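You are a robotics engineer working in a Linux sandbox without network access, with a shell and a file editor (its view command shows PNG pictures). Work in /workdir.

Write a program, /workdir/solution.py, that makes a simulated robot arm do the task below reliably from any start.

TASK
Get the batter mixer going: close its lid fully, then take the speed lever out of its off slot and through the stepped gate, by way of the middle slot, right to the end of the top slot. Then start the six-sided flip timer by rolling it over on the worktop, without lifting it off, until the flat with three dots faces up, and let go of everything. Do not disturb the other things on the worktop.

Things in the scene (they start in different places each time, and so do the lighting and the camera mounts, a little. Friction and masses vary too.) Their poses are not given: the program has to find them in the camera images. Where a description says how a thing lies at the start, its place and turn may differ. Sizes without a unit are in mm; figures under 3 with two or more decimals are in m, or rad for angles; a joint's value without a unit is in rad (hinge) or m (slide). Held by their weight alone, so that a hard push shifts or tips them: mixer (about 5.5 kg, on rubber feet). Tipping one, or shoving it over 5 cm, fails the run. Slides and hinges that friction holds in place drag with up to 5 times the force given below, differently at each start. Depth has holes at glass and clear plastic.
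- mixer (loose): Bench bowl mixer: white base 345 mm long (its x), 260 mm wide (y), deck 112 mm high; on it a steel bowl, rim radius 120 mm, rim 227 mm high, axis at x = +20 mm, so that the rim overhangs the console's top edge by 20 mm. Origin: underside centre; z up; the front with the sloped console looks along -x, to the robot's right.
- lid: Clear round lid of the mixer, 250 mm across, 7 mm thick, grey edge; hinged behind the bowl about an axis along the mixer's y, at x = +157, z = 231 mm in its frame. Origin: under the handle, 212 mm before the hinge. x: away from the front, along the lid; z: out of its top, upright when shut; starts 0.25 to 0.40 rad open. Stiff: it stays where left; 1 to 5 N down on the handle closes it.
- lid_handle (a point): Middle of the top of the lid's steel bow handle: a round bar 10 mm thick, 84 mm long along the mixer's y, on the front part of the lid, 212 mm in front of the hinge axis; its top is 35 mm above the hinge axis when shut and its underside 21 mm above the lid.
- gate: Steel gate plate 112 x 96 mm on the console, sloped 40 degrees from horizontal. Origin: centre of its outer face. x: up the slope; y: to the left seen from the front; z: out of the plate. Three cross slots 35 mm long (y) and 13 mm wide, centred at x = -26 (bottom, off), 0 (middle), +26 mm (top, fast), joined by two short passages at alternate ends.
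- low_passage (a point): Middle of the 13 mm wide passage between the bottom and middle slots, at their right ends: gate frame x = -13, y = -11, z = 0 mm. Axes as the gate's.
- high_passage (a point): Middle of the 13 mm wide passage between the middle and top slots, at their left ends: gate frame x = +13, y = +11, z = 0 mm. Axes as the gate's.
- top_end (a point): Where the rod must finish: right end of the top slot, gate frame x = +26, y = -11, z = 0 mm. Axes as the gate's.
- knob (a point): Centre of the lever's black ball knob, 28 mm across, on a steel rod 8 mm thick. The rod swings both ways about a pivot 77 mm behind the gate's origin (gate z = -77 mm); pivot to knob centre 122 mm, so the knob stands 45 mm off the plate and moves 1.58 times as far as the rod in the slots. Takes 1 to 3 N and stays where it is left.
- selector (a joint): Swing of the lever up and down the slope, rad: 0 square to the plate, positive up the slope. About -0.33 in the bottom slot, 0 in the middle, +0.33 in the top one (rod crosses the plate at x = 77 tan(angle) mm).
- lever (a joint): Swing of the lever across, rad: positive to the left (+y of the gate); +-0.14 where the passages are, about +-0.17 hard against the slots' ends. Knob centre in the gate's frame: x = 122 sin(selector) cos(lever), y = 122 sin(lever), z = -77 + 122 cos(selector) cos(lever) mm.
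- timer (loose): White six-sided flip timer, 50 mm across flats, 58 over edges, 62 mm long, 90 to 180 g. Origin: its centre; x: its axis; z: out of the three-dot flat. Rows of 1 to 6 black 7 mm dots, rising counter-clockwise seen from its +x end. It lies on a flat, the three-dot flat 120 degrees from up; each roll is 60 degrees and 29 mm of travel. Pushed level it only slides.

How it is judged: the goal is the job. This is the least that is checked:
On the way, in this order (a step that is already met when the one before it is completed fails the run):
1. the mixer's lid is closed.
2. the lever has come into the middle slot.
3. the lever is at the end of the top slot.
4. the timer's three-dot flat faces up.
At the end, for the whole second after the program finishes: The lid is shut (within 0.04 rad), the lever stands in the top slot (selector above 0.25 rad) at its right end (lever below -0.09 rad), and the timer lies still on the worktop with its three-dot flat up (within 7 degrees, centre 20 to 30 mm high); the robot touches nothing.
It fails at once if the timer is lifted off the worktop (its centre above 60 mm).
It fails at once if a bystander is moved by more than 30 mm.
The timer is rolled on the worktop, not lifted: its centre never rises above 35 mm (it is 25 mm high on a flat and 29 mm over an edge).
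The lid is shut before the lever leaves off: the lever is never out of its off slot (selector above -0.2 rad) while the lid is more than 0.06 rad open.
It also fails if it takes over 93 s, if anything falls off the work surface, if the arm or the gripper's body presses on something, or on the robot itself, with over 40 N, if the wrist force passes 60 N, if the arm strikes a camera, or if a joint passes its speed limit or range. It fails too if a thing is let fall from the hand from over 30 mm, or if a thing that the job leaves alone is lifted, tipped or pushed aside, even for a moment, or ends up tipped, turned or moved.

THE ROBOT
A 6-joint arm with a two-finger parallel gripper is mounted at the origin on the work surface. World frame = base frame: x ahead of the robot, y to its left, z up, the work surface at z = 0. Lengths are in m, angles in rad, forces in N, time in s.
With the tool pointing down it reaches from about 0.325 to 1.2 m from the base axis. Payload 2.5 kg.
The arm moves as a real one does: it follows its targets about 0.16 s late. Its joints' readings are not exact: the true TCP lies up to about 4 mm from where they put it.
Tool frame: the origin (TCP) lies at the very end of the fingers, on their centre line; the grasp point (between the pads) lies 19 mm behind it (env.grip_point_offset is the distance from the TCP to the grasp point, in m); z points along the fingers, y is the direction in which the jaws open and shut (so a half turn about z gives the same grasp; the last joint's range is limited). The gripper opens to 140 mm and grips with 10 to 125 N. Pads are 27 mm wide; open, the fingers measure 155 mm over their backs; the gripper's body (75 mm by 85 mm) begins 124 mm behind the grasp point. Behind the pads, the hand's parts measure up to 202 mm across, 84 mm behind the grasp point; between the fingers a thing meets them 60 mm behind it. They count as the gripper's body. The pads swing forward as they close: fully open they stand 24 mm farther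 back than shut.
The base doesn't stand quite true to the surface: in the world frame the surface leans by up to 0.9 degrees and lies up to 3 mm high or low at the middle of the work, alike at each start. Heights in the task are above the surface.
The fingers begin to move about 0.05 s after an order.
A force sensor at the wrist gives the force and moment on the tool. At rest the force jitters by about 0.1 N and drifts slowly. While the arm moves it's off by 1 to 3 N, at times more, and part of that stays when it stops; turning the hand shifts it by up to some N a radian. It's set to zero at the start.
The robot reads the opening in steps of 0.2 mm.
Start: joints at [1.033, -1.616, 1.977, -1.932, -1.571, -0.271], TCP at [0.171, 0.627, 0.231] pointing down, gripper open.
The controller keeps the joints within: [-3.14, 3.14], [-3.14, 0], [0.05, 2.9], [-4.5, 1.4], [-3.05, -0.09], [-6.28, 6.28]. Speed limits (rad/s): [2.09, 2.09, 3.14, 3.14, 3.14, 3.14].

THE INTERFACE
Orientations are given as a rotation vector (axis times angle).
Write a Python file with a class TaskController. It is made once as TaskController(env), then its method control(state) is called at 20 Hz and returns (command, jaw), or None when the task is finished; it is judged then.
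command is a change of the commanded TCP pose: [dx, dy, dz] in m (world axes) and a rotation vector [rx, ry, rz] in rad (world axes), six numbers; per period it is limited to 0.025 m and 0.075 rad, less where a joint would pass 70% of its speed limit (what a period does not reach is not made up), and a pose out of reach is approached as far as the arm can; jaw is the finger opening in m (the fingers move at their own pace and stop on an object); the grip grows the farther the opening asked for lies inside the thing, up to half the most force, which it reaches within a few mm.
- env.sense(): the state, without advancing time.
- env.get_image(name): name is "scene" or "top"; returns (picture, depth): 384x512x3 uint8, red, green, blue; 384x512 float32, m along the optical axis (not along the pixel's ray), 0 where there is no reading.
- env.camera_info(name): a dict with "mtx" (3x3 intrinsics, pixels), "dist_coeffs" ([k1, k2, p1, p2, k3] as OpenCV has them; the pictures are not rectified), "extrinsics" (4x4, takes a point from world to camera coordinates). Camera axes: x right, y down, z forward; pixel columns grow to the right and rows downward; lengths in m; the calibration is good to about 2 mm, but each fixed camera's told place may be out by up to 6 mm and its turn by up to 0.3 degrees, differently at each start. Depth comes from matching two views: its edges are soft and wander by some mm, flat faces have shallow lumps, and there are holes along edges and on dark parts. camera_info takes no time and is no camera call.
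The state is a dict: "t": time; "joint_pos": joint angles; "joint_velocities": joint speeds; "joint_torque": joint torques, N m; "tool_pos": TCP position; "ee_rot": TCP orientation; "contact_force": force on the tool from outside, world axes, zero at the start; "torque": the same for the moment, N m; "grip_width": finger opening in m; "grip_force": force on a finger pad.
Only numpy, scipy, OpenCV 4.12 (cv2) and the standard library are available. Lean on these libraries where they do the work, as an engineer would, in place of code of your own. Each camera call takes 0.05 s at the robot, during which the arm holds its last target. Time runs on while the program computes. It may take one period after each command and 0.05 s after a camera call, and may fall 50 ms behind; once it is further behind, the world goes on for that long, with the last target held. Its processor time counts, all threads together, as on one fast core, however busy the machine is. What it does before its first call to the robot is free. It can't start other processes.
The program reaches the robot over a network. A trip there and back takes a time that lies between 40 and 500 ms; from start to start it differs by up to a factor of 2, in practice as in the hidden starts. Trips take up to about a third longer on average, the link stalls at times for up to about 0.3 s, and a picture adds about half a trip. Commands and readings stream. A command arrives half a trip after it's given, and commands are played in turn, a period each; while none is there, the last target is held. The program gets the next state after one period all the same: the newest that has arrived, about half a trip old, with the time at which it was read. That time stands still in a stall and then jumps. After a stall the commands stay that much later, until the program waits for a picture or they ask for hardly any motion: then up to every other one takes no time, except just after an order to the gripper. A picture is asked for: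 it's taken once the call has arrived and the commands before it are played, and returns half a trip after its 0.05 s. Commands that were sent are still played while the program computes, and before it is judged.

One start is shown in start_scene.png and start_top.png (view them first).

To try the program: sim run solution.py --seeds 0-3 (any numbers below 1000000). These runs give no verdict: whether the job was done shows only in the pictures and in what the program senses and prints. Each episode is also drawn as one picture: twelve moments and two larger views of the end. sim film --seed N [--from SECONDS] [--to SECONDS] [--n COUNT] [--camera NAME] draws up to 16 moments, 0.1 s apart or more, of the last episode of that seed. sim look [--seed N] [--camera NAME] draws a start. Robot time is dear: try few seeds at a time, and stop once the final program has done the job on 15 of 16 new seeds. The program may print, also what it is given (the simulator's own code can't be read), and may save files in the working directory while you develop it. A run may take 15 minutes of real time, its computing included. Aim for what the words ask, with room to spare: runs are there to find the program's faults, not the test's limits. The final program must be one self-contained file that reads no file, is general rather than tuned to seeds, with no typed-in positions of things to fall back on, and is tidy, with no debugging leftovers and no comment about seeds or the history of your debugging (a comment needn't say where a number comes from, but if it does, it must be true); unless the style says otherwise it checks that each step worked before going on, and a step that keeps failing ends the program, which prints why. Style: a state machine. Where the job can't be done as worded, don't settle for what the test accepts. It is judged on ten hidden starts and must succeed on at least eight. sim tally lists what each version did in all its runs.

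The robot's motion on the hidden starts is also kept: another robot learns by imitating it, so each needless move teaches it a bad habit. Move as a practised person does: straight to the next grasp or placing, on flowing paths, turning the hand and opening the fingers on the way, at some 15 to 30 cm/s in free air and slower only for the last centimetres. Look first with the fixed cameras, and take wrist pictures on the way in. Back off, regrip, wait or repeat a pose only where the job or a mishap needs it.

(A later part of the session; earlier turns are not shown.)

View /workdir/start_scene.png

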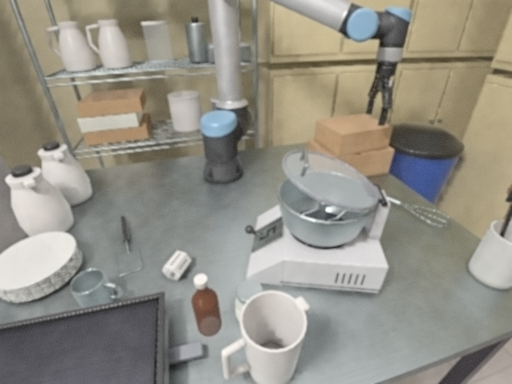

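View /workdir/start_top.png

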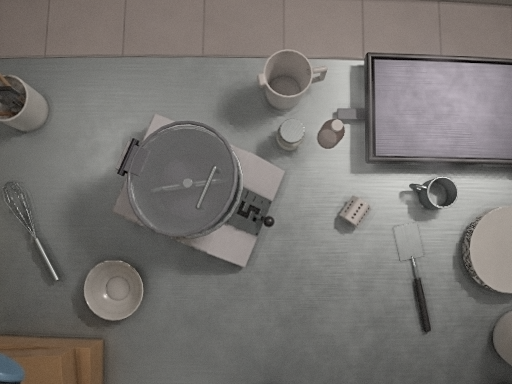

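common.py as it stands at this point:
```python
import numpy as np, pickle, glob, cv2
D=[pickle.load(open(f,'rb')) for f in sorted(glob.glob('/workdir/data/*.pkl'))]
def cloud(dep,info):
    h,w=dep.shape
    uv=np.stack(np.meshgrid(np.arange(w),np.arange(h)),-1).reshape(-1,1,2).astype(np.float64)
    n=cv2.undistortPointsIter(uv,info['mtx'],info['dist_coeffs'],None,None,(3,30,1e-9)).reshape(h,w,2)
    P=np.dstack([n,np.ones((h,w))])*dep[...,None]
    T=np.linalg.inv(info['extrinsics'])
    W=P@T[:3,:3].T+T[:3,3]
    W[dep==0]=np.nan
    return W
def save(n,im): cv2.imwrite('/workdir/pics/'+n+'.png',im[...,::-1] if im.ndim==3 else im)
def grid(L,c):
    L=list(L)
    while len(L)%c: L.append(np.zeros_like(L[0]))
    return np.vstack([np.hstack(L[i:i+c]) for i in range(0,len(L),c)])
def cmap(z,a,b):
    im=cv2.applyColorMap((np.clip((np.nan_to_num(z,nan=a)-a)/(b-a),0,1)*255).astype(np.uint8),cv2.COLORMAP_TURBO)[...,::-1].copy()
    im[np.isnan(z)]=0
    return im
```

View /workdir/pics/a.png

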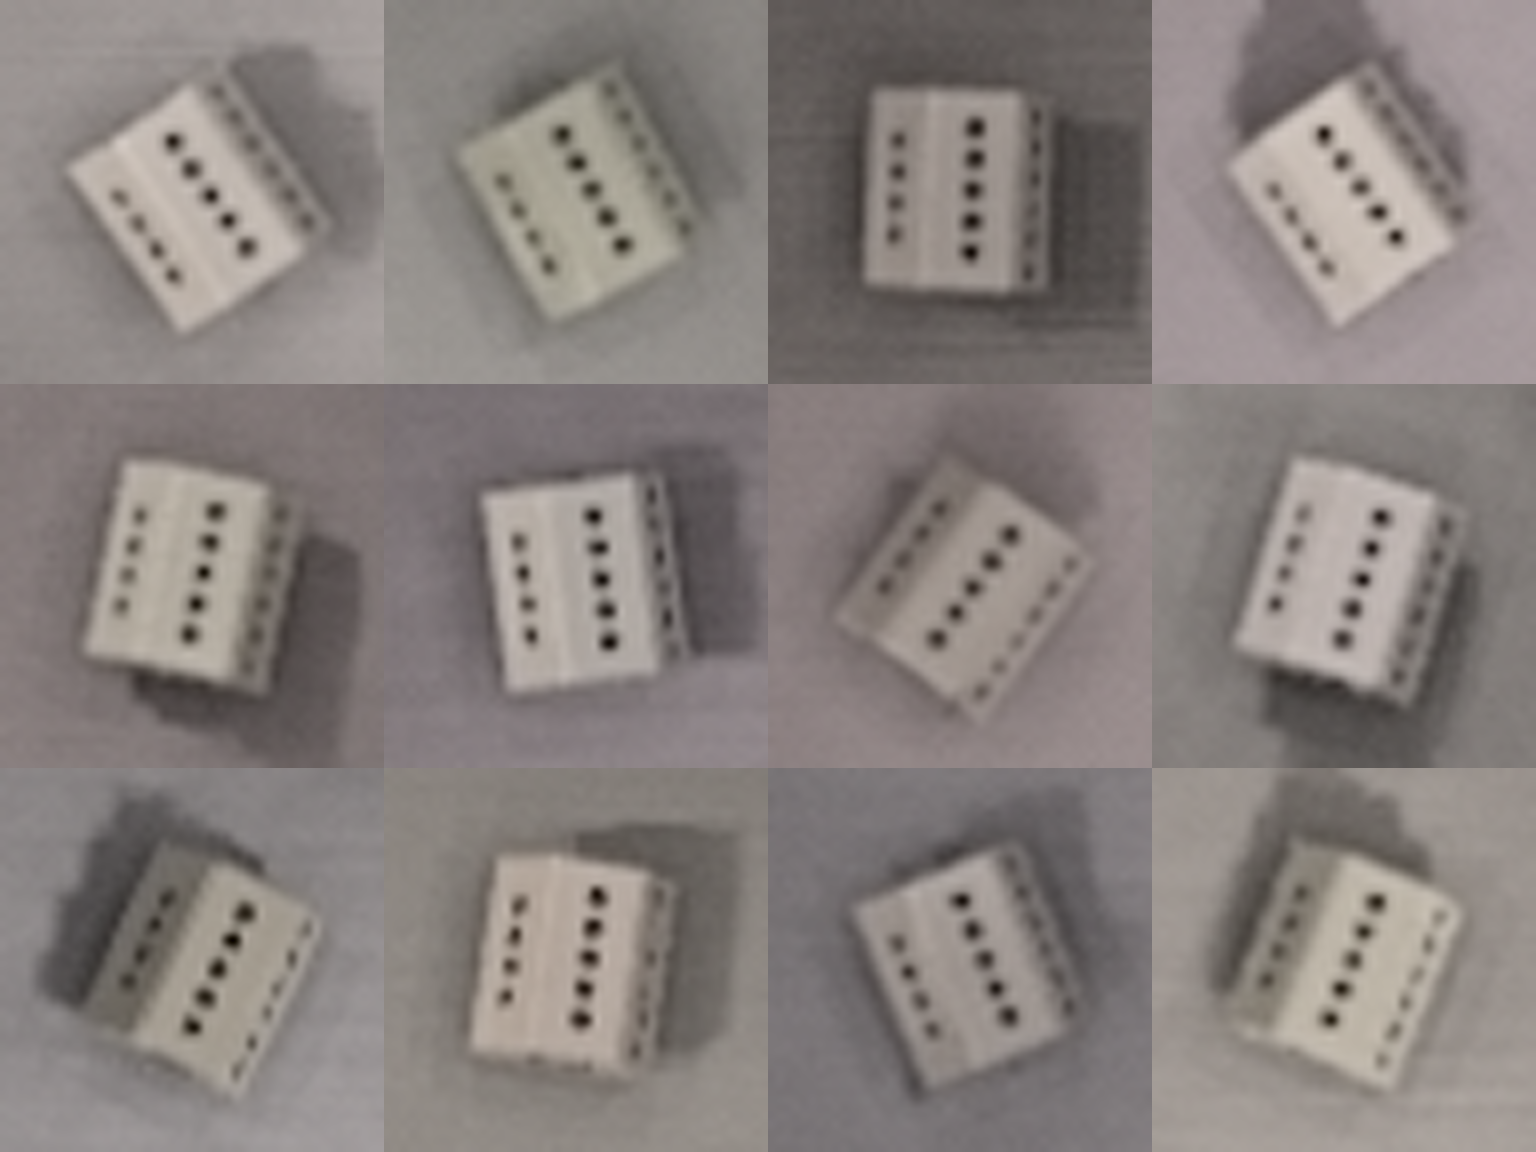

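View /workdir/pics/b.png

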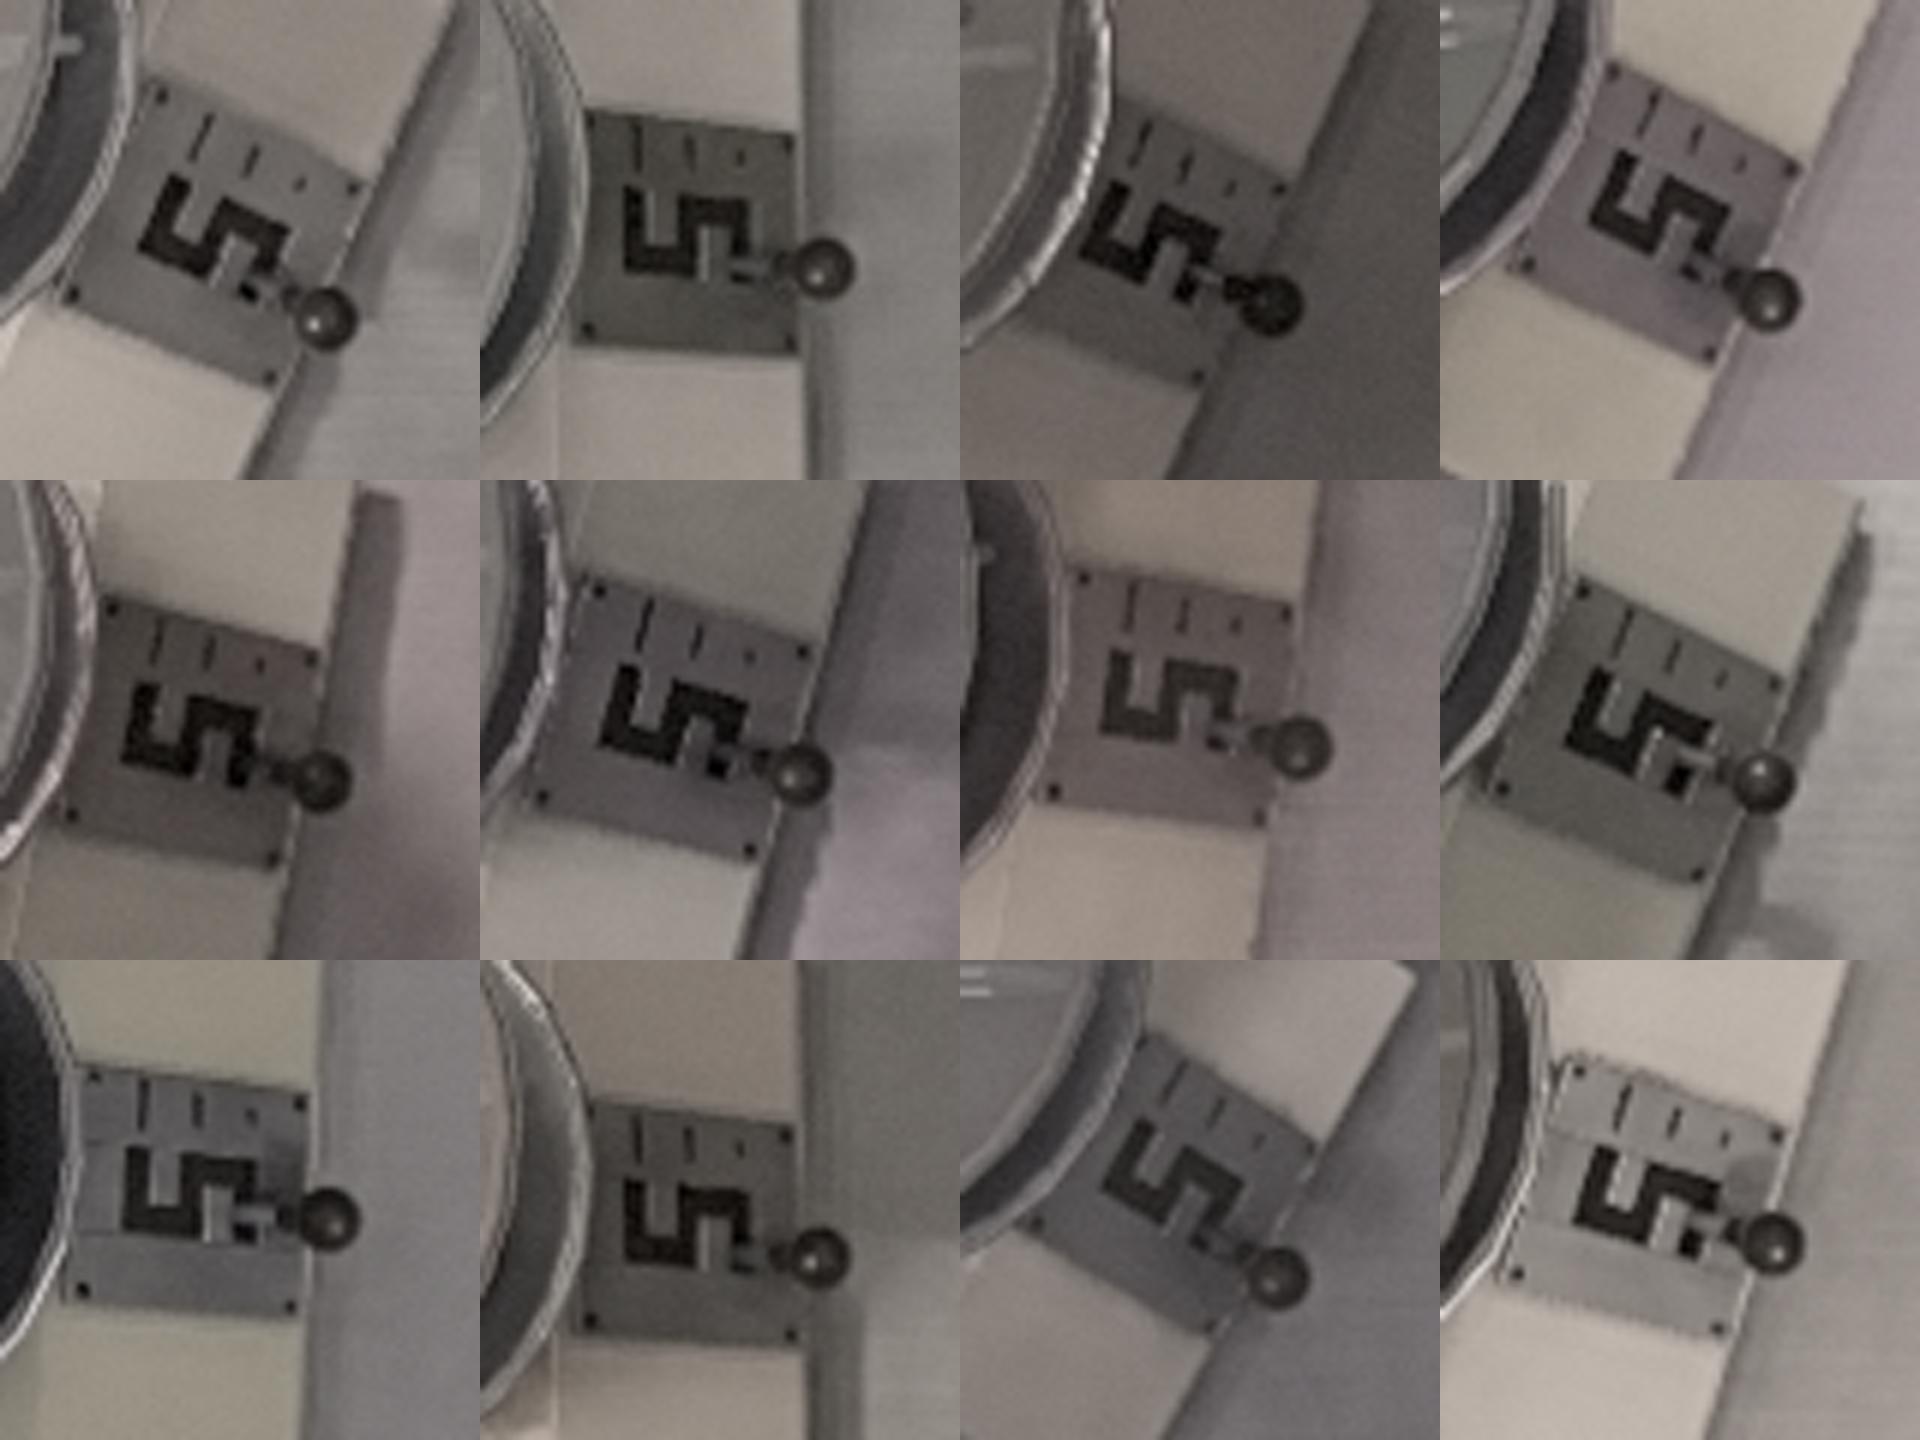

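```bash
cd /workdir; cat > t1.py <<'E'
from common import *
def plane(W):
    P=W.reshape(-1,3); P=P[np.isfinite(P[:,0])]
    P=P[(P[:,0]>0.15)&(P[:,0]<0.85)&(abs(P[:,1])<0.6)&(abs(P[:,2])<0.03)]
    A=np.c_[P[:,0]-.5,P[:,1],np.ones(len(P))]; k=np.ones(len(P),bool)
    for t in (0.015,0.01,0.007,0.006):
        c=np.linalg.lstsq(A[k],P[k,2],rcond=None)[0]; k=abs(A@c-P[:,2])<t
    return c,np.std((A@c-P[:,2])[k])
L=[];C=[]
for i,d in enumerate(D):
    o=[]
    for n in ('top','scene'):
        W=cloud(d[n][0][1],d[n+'_info']); c,s=plane(W)
        o+=[np.degrees(c[0]),np.degrees(c[1]),c[2]*1e3,s*1e3]
        if i<2:
          for k in (0,1):
            W=cloud(d[n][k][1],d[n+'_info'])
            L.append(cmap(W[...,2]-c[0]*(W[...,0]-.5)-c[1]*W[...,1]-c[2],-.01,.01))
    print(i,np.round(o,2),np.round(d['top_info']['mtx'][0],1));C.append(o)
print(np.mean(C,0).round(2),np.std(C,0).round(2))
save('a',grid(L,4))
E
python3 t1.py
```

View /workdir/pics/a.png

```text
0 [ 0.08  0.27 -7.93  2.97 -0.07  0.42  4.17  1.98] [566.4   0.  261.2]
1 [ 0.02  0.57 -8.54  2.98  0.24  0.38 -3.13  1.93] [566.4   0.  261.2]
2 [ 0.35  0.26  1.21  3.01  0.17  0.5  -2.84  1.94] [566.4   0.  261.2]
3 [ 0.15  0.16 -5.2   2.98 -0.    0.3   1.54  1.98] [566.4   0.  261.2]
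4 [ 0.11  0.06  0.16  2.99  0.25  0.12 -2.7   1.95] [566.4   0.  261.2]
5 [  0.16   0.27 -13.96   2.98   0.03   0.08  -1.08   1.97] [566.4   0.  261.2]
6 [ 0.2  -0.06 -4.66  2.98  0.26  0.25 -1.37  1.9 ] [566.4   0.  261.2]
7 [ 0.39  0.15 -6.05  2.96 -0.01  0.28  1.44  1.89] [566.4   0.  261.2]
8 [ 0.17  0.24  2.75  2.95  0.35 -0.   -6.58  1.88] [566.4   0.  261.2]
9 [ 0.25  0.14 -4.8   2.98  0.27  0.47 -1.42  1.88] [566.4   0.  261.2]
10 [ 0.17  0.41 -0.96  2.98  0.4   0.29 -0.91  1.99] [566.4   0.  261.2]
11 [-0.    0.15  0.8   2.99  0.    0.19 -2.42  1.88] [566.4   0.  261.2]
[ 0.17  0.22 -3.93  2.98  0.16  0.27 -1.27  1.93] [0.11 0.15 4.69 0.01 0.15 0.15 2.62 0.04]
```

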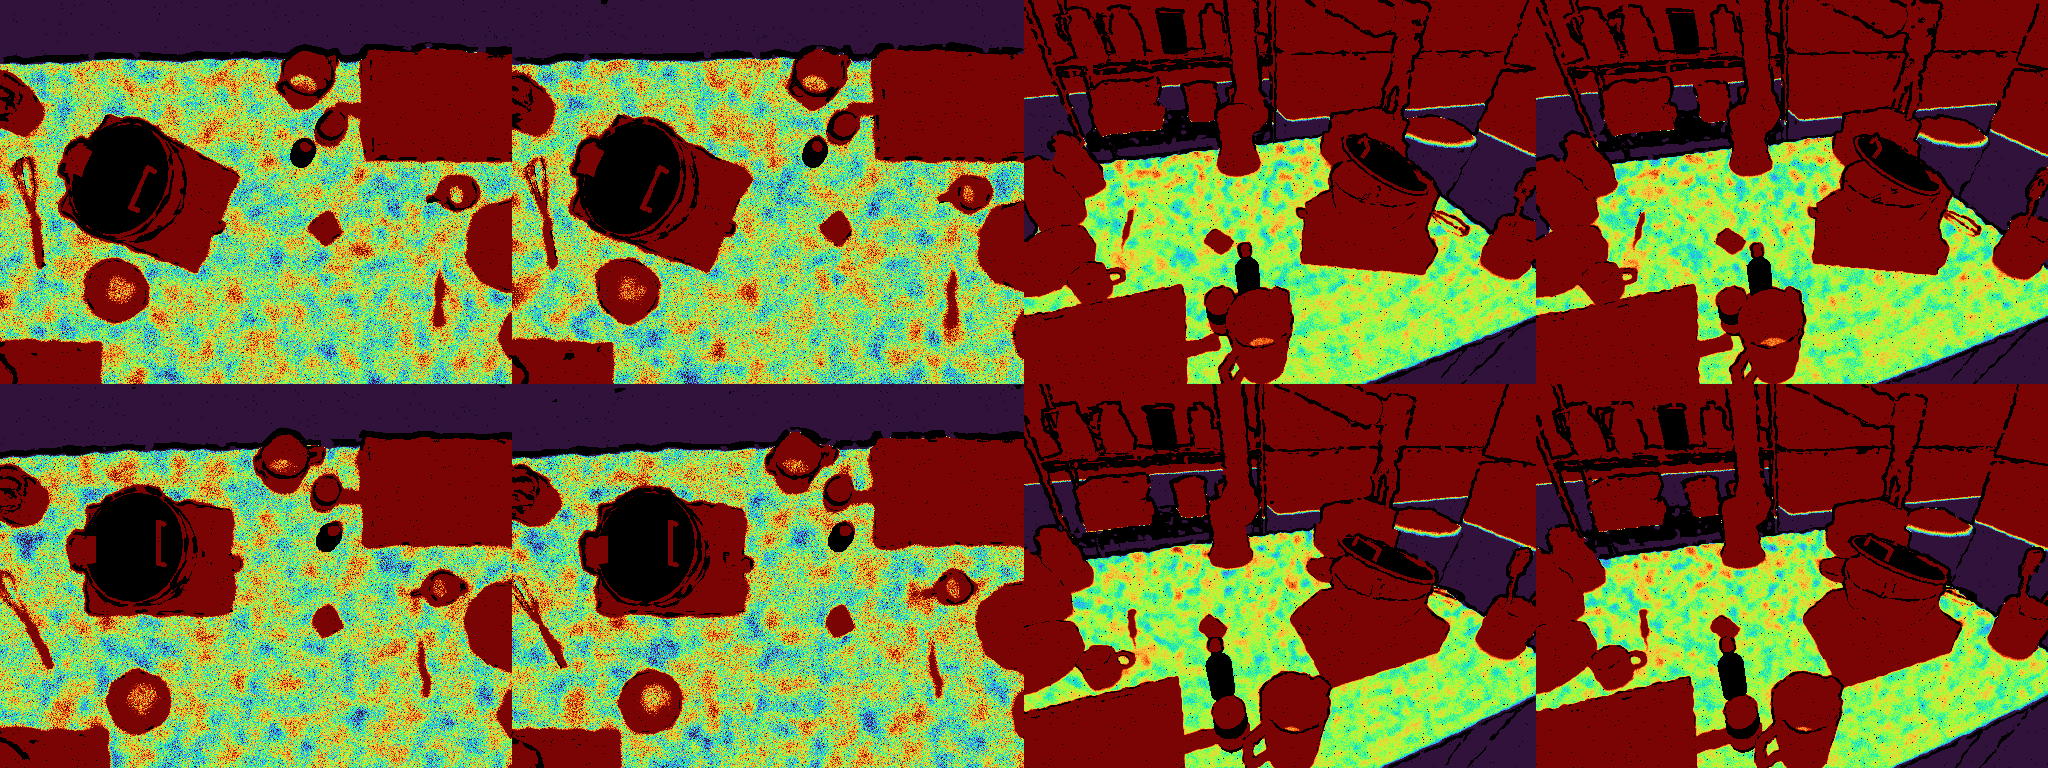

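```bash
cd /workdir; cat > t2.py <<'E'
from common import *
from scipy.spatial.transform import Rotation as R
from scipy import ndimage as ndi
def plane(W):
    P=W.reshape(-1,3); P=P[np.isfinite(P[:,0])]
    P=P[(P[:,0]>0.15)&(P[:,0]<0.85)&(abs(P[:,1])<0.6)&(abs(P[:,2])<0.03)]
    A=np.c_[P[:,0],P[:,1],np.ones(len(P))]; k=np.ones(len(P),bool)
    for t in (0.015,0.01,0.007,0.006):
        c=np.linalg.lstsq(A[k],P[k,2],rcond=None)[0]; k=abs(A@c-P[:,2])<t
    return c
def level(d,n):
    info=dict(d[n+'_info']); dep=d[n][0][1]
    c=plane(cloud(dep,info)); T=np.linalg.inv(info['extrinsics'])
    nn=np.array([-c[0],-c[1],1]);nn/=np.linalg.norm(nn)
    r=R.from_rotvec(np.cross(nn,[0,0,1])).as_matrix()
    h=(T[:3,3]-[0,0,c[2]])@nn
    T[:3,:3]=r@T[:3,:3]; T[2,3]=h; info['extrinsics']=np.linalg.inv(T)
    return info,cloud(dep,info)
def proj(P,info):
    E=info['extrinsics']
    return cv2.projectPoints(P.reshape(-1,3).astype(float),cv2.Rodrigues(E[:3,:3])[0],E[:3,3],info['mtx'],info['dist_coeffs'])[0].reshape(P.shape[:-1]+(2,))
if __name__=='__main__':
  L=[];G=[]
  for i,d in enumerate(D):
    info,W=level(d,'top'); i2,W2=level(d,'scene')
    ok=np.isfinite(W[...,0]).astype(np.float32)
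    S=cv2.GaussianBlur(np.nan_to_num(W).astype(np.float32),(0,0),2.)/np.maximum(cv2.GaussianBlur(ok,(0,0),2.),1e-3)[...,None]
    N=np.cross(np.gradient(S,axis=0),np.gradient(S,axis=1)); N/=np.linalg.norm(N,axis=2,keepdims=True)+1e-12
    m=(abs(np.degrees(np.arccos(abs(N[...,2])))-40)<14)&(W[...,2]>0.045)&(W[...,2]<0.105)
    m=cv2.morphologyEx(m.astype(np.uint8),cv2.MORPH_OPEN,np.ones((7,7)))
    lab,k=ndi.label(m); b=np.bincount(lab.ravel())[1:]
    P=W[lab==1+b.argmax()]
    c=np.linalg.lstsq(np.c_[P[:,:2],np.ones(len(P))],P[:,2],rcond=None)[0]
    yaw=np.arctan2(c[1],c[0]);print(i,sorted(b)[::-1][:3],np.degrees(yaw),np.degrees(np.arctan(np.hypot(*c[:2]))),P.mean(0))
    Rm=R.from_euler('z',yaw).as_matrix(); o=P.mean(0); o=o+Rm[:,0]*(0.075-o[2])/np.tan(np.radians(40)); o[2]=0; o+=Rm[:,0]*0.125
    if i<3:
      im=np.zeros((840,1000,3),np.uint8)
      for Wc,col in((W,(255,80,80)),(W2,(80,255,80))):
        Q=(Wc.reshape(-1,3)-o)@Rm; Q=Q[(abs(Q[:,0])<.24)&(abs(Q[:,1])<.12)&(Q[:,2]>-.01)&(Q[:,2]<.4)]
        im[(800-Q[:,2]*2000).astype(int),(500+Q[:,0]*2000).astype(int)]=col
      im[::100]+=60;im[:,::100]+=60
      L.append(im)
    Rg=Rm@R.from_euler('y',-40,degrees=True).as_matrix(); og=o+Rm@[-.125,0,.075]
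    g=np.arange(-80,80,.4)*1e-3
    X=og+g[::-1,None,None]*Rg[:,0]+g[None,::-1,None]*Rg[:,1]
    for n,inf in(('top',info),('scene',i2)):
      uv=proj(X,inf).astype(np.float32)
      G.append(cv2.remap(d[n][0][0],uv,None,cv2.INTER_CUBIC))
  save('a',grid(L,2));save('b',grid(G[:20],4))
E
python3 t2.py
```

View /workdir/pics/a.png

View /workdir/pics/b.png

```text
0 [np.int64(2627)] 65.71818859955154 35.984325317591825 [0.53379344 0.16482986 0.07550786]
1 [np.int64(2459)] 89.5589000667197 35.548036789962104 [0.62701701 0.14247782 0.07549337]
2 [np.int64(2188)] 66.6784256035875 38.662676637779526 [0.48077478 0.06129324 0.07294774]
3 [np.int64(2327)] 68.99534404882978 35.98081449017669 [0.60295917 0.09000318 0.07541953]
4 [np.int64(2536)] 80.32706047323366 37.37159201790056 [0.55693162 0.15334542 0.0749009 ]
5 [np.int64(2493)] 74.31793159903582 38.387165541694124 [0.52792248 0.22115482 0.07529594]
6 [np.int64(2276)] 82.0848096074092 39.31053506652365 [0.52227452 0.14335471 0.075595  ]
7 [np.int64(2611)] 71.0328502457137 37.32499978703063 [0.59998925 0.16218587 0.07578908]
8 [np.int64(2475)] 88.43172830745092 36.359976493923575 [0.58084386 0.18543868 0.0763229 ]
9 [np.int64(2232)] 90.29846443201592 37.13624724632408 [0.65877301 0.13474158 0.07415372]
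10 [np.int64(2341)] 63.76131347687302 34.547314985405514 [0.58829653 0.06323823 0.07269983]
11 [np.int64(2644)] 74.08193151888632 37.01877569941515 [0.48854733 0.20037267 0.07608154]
```

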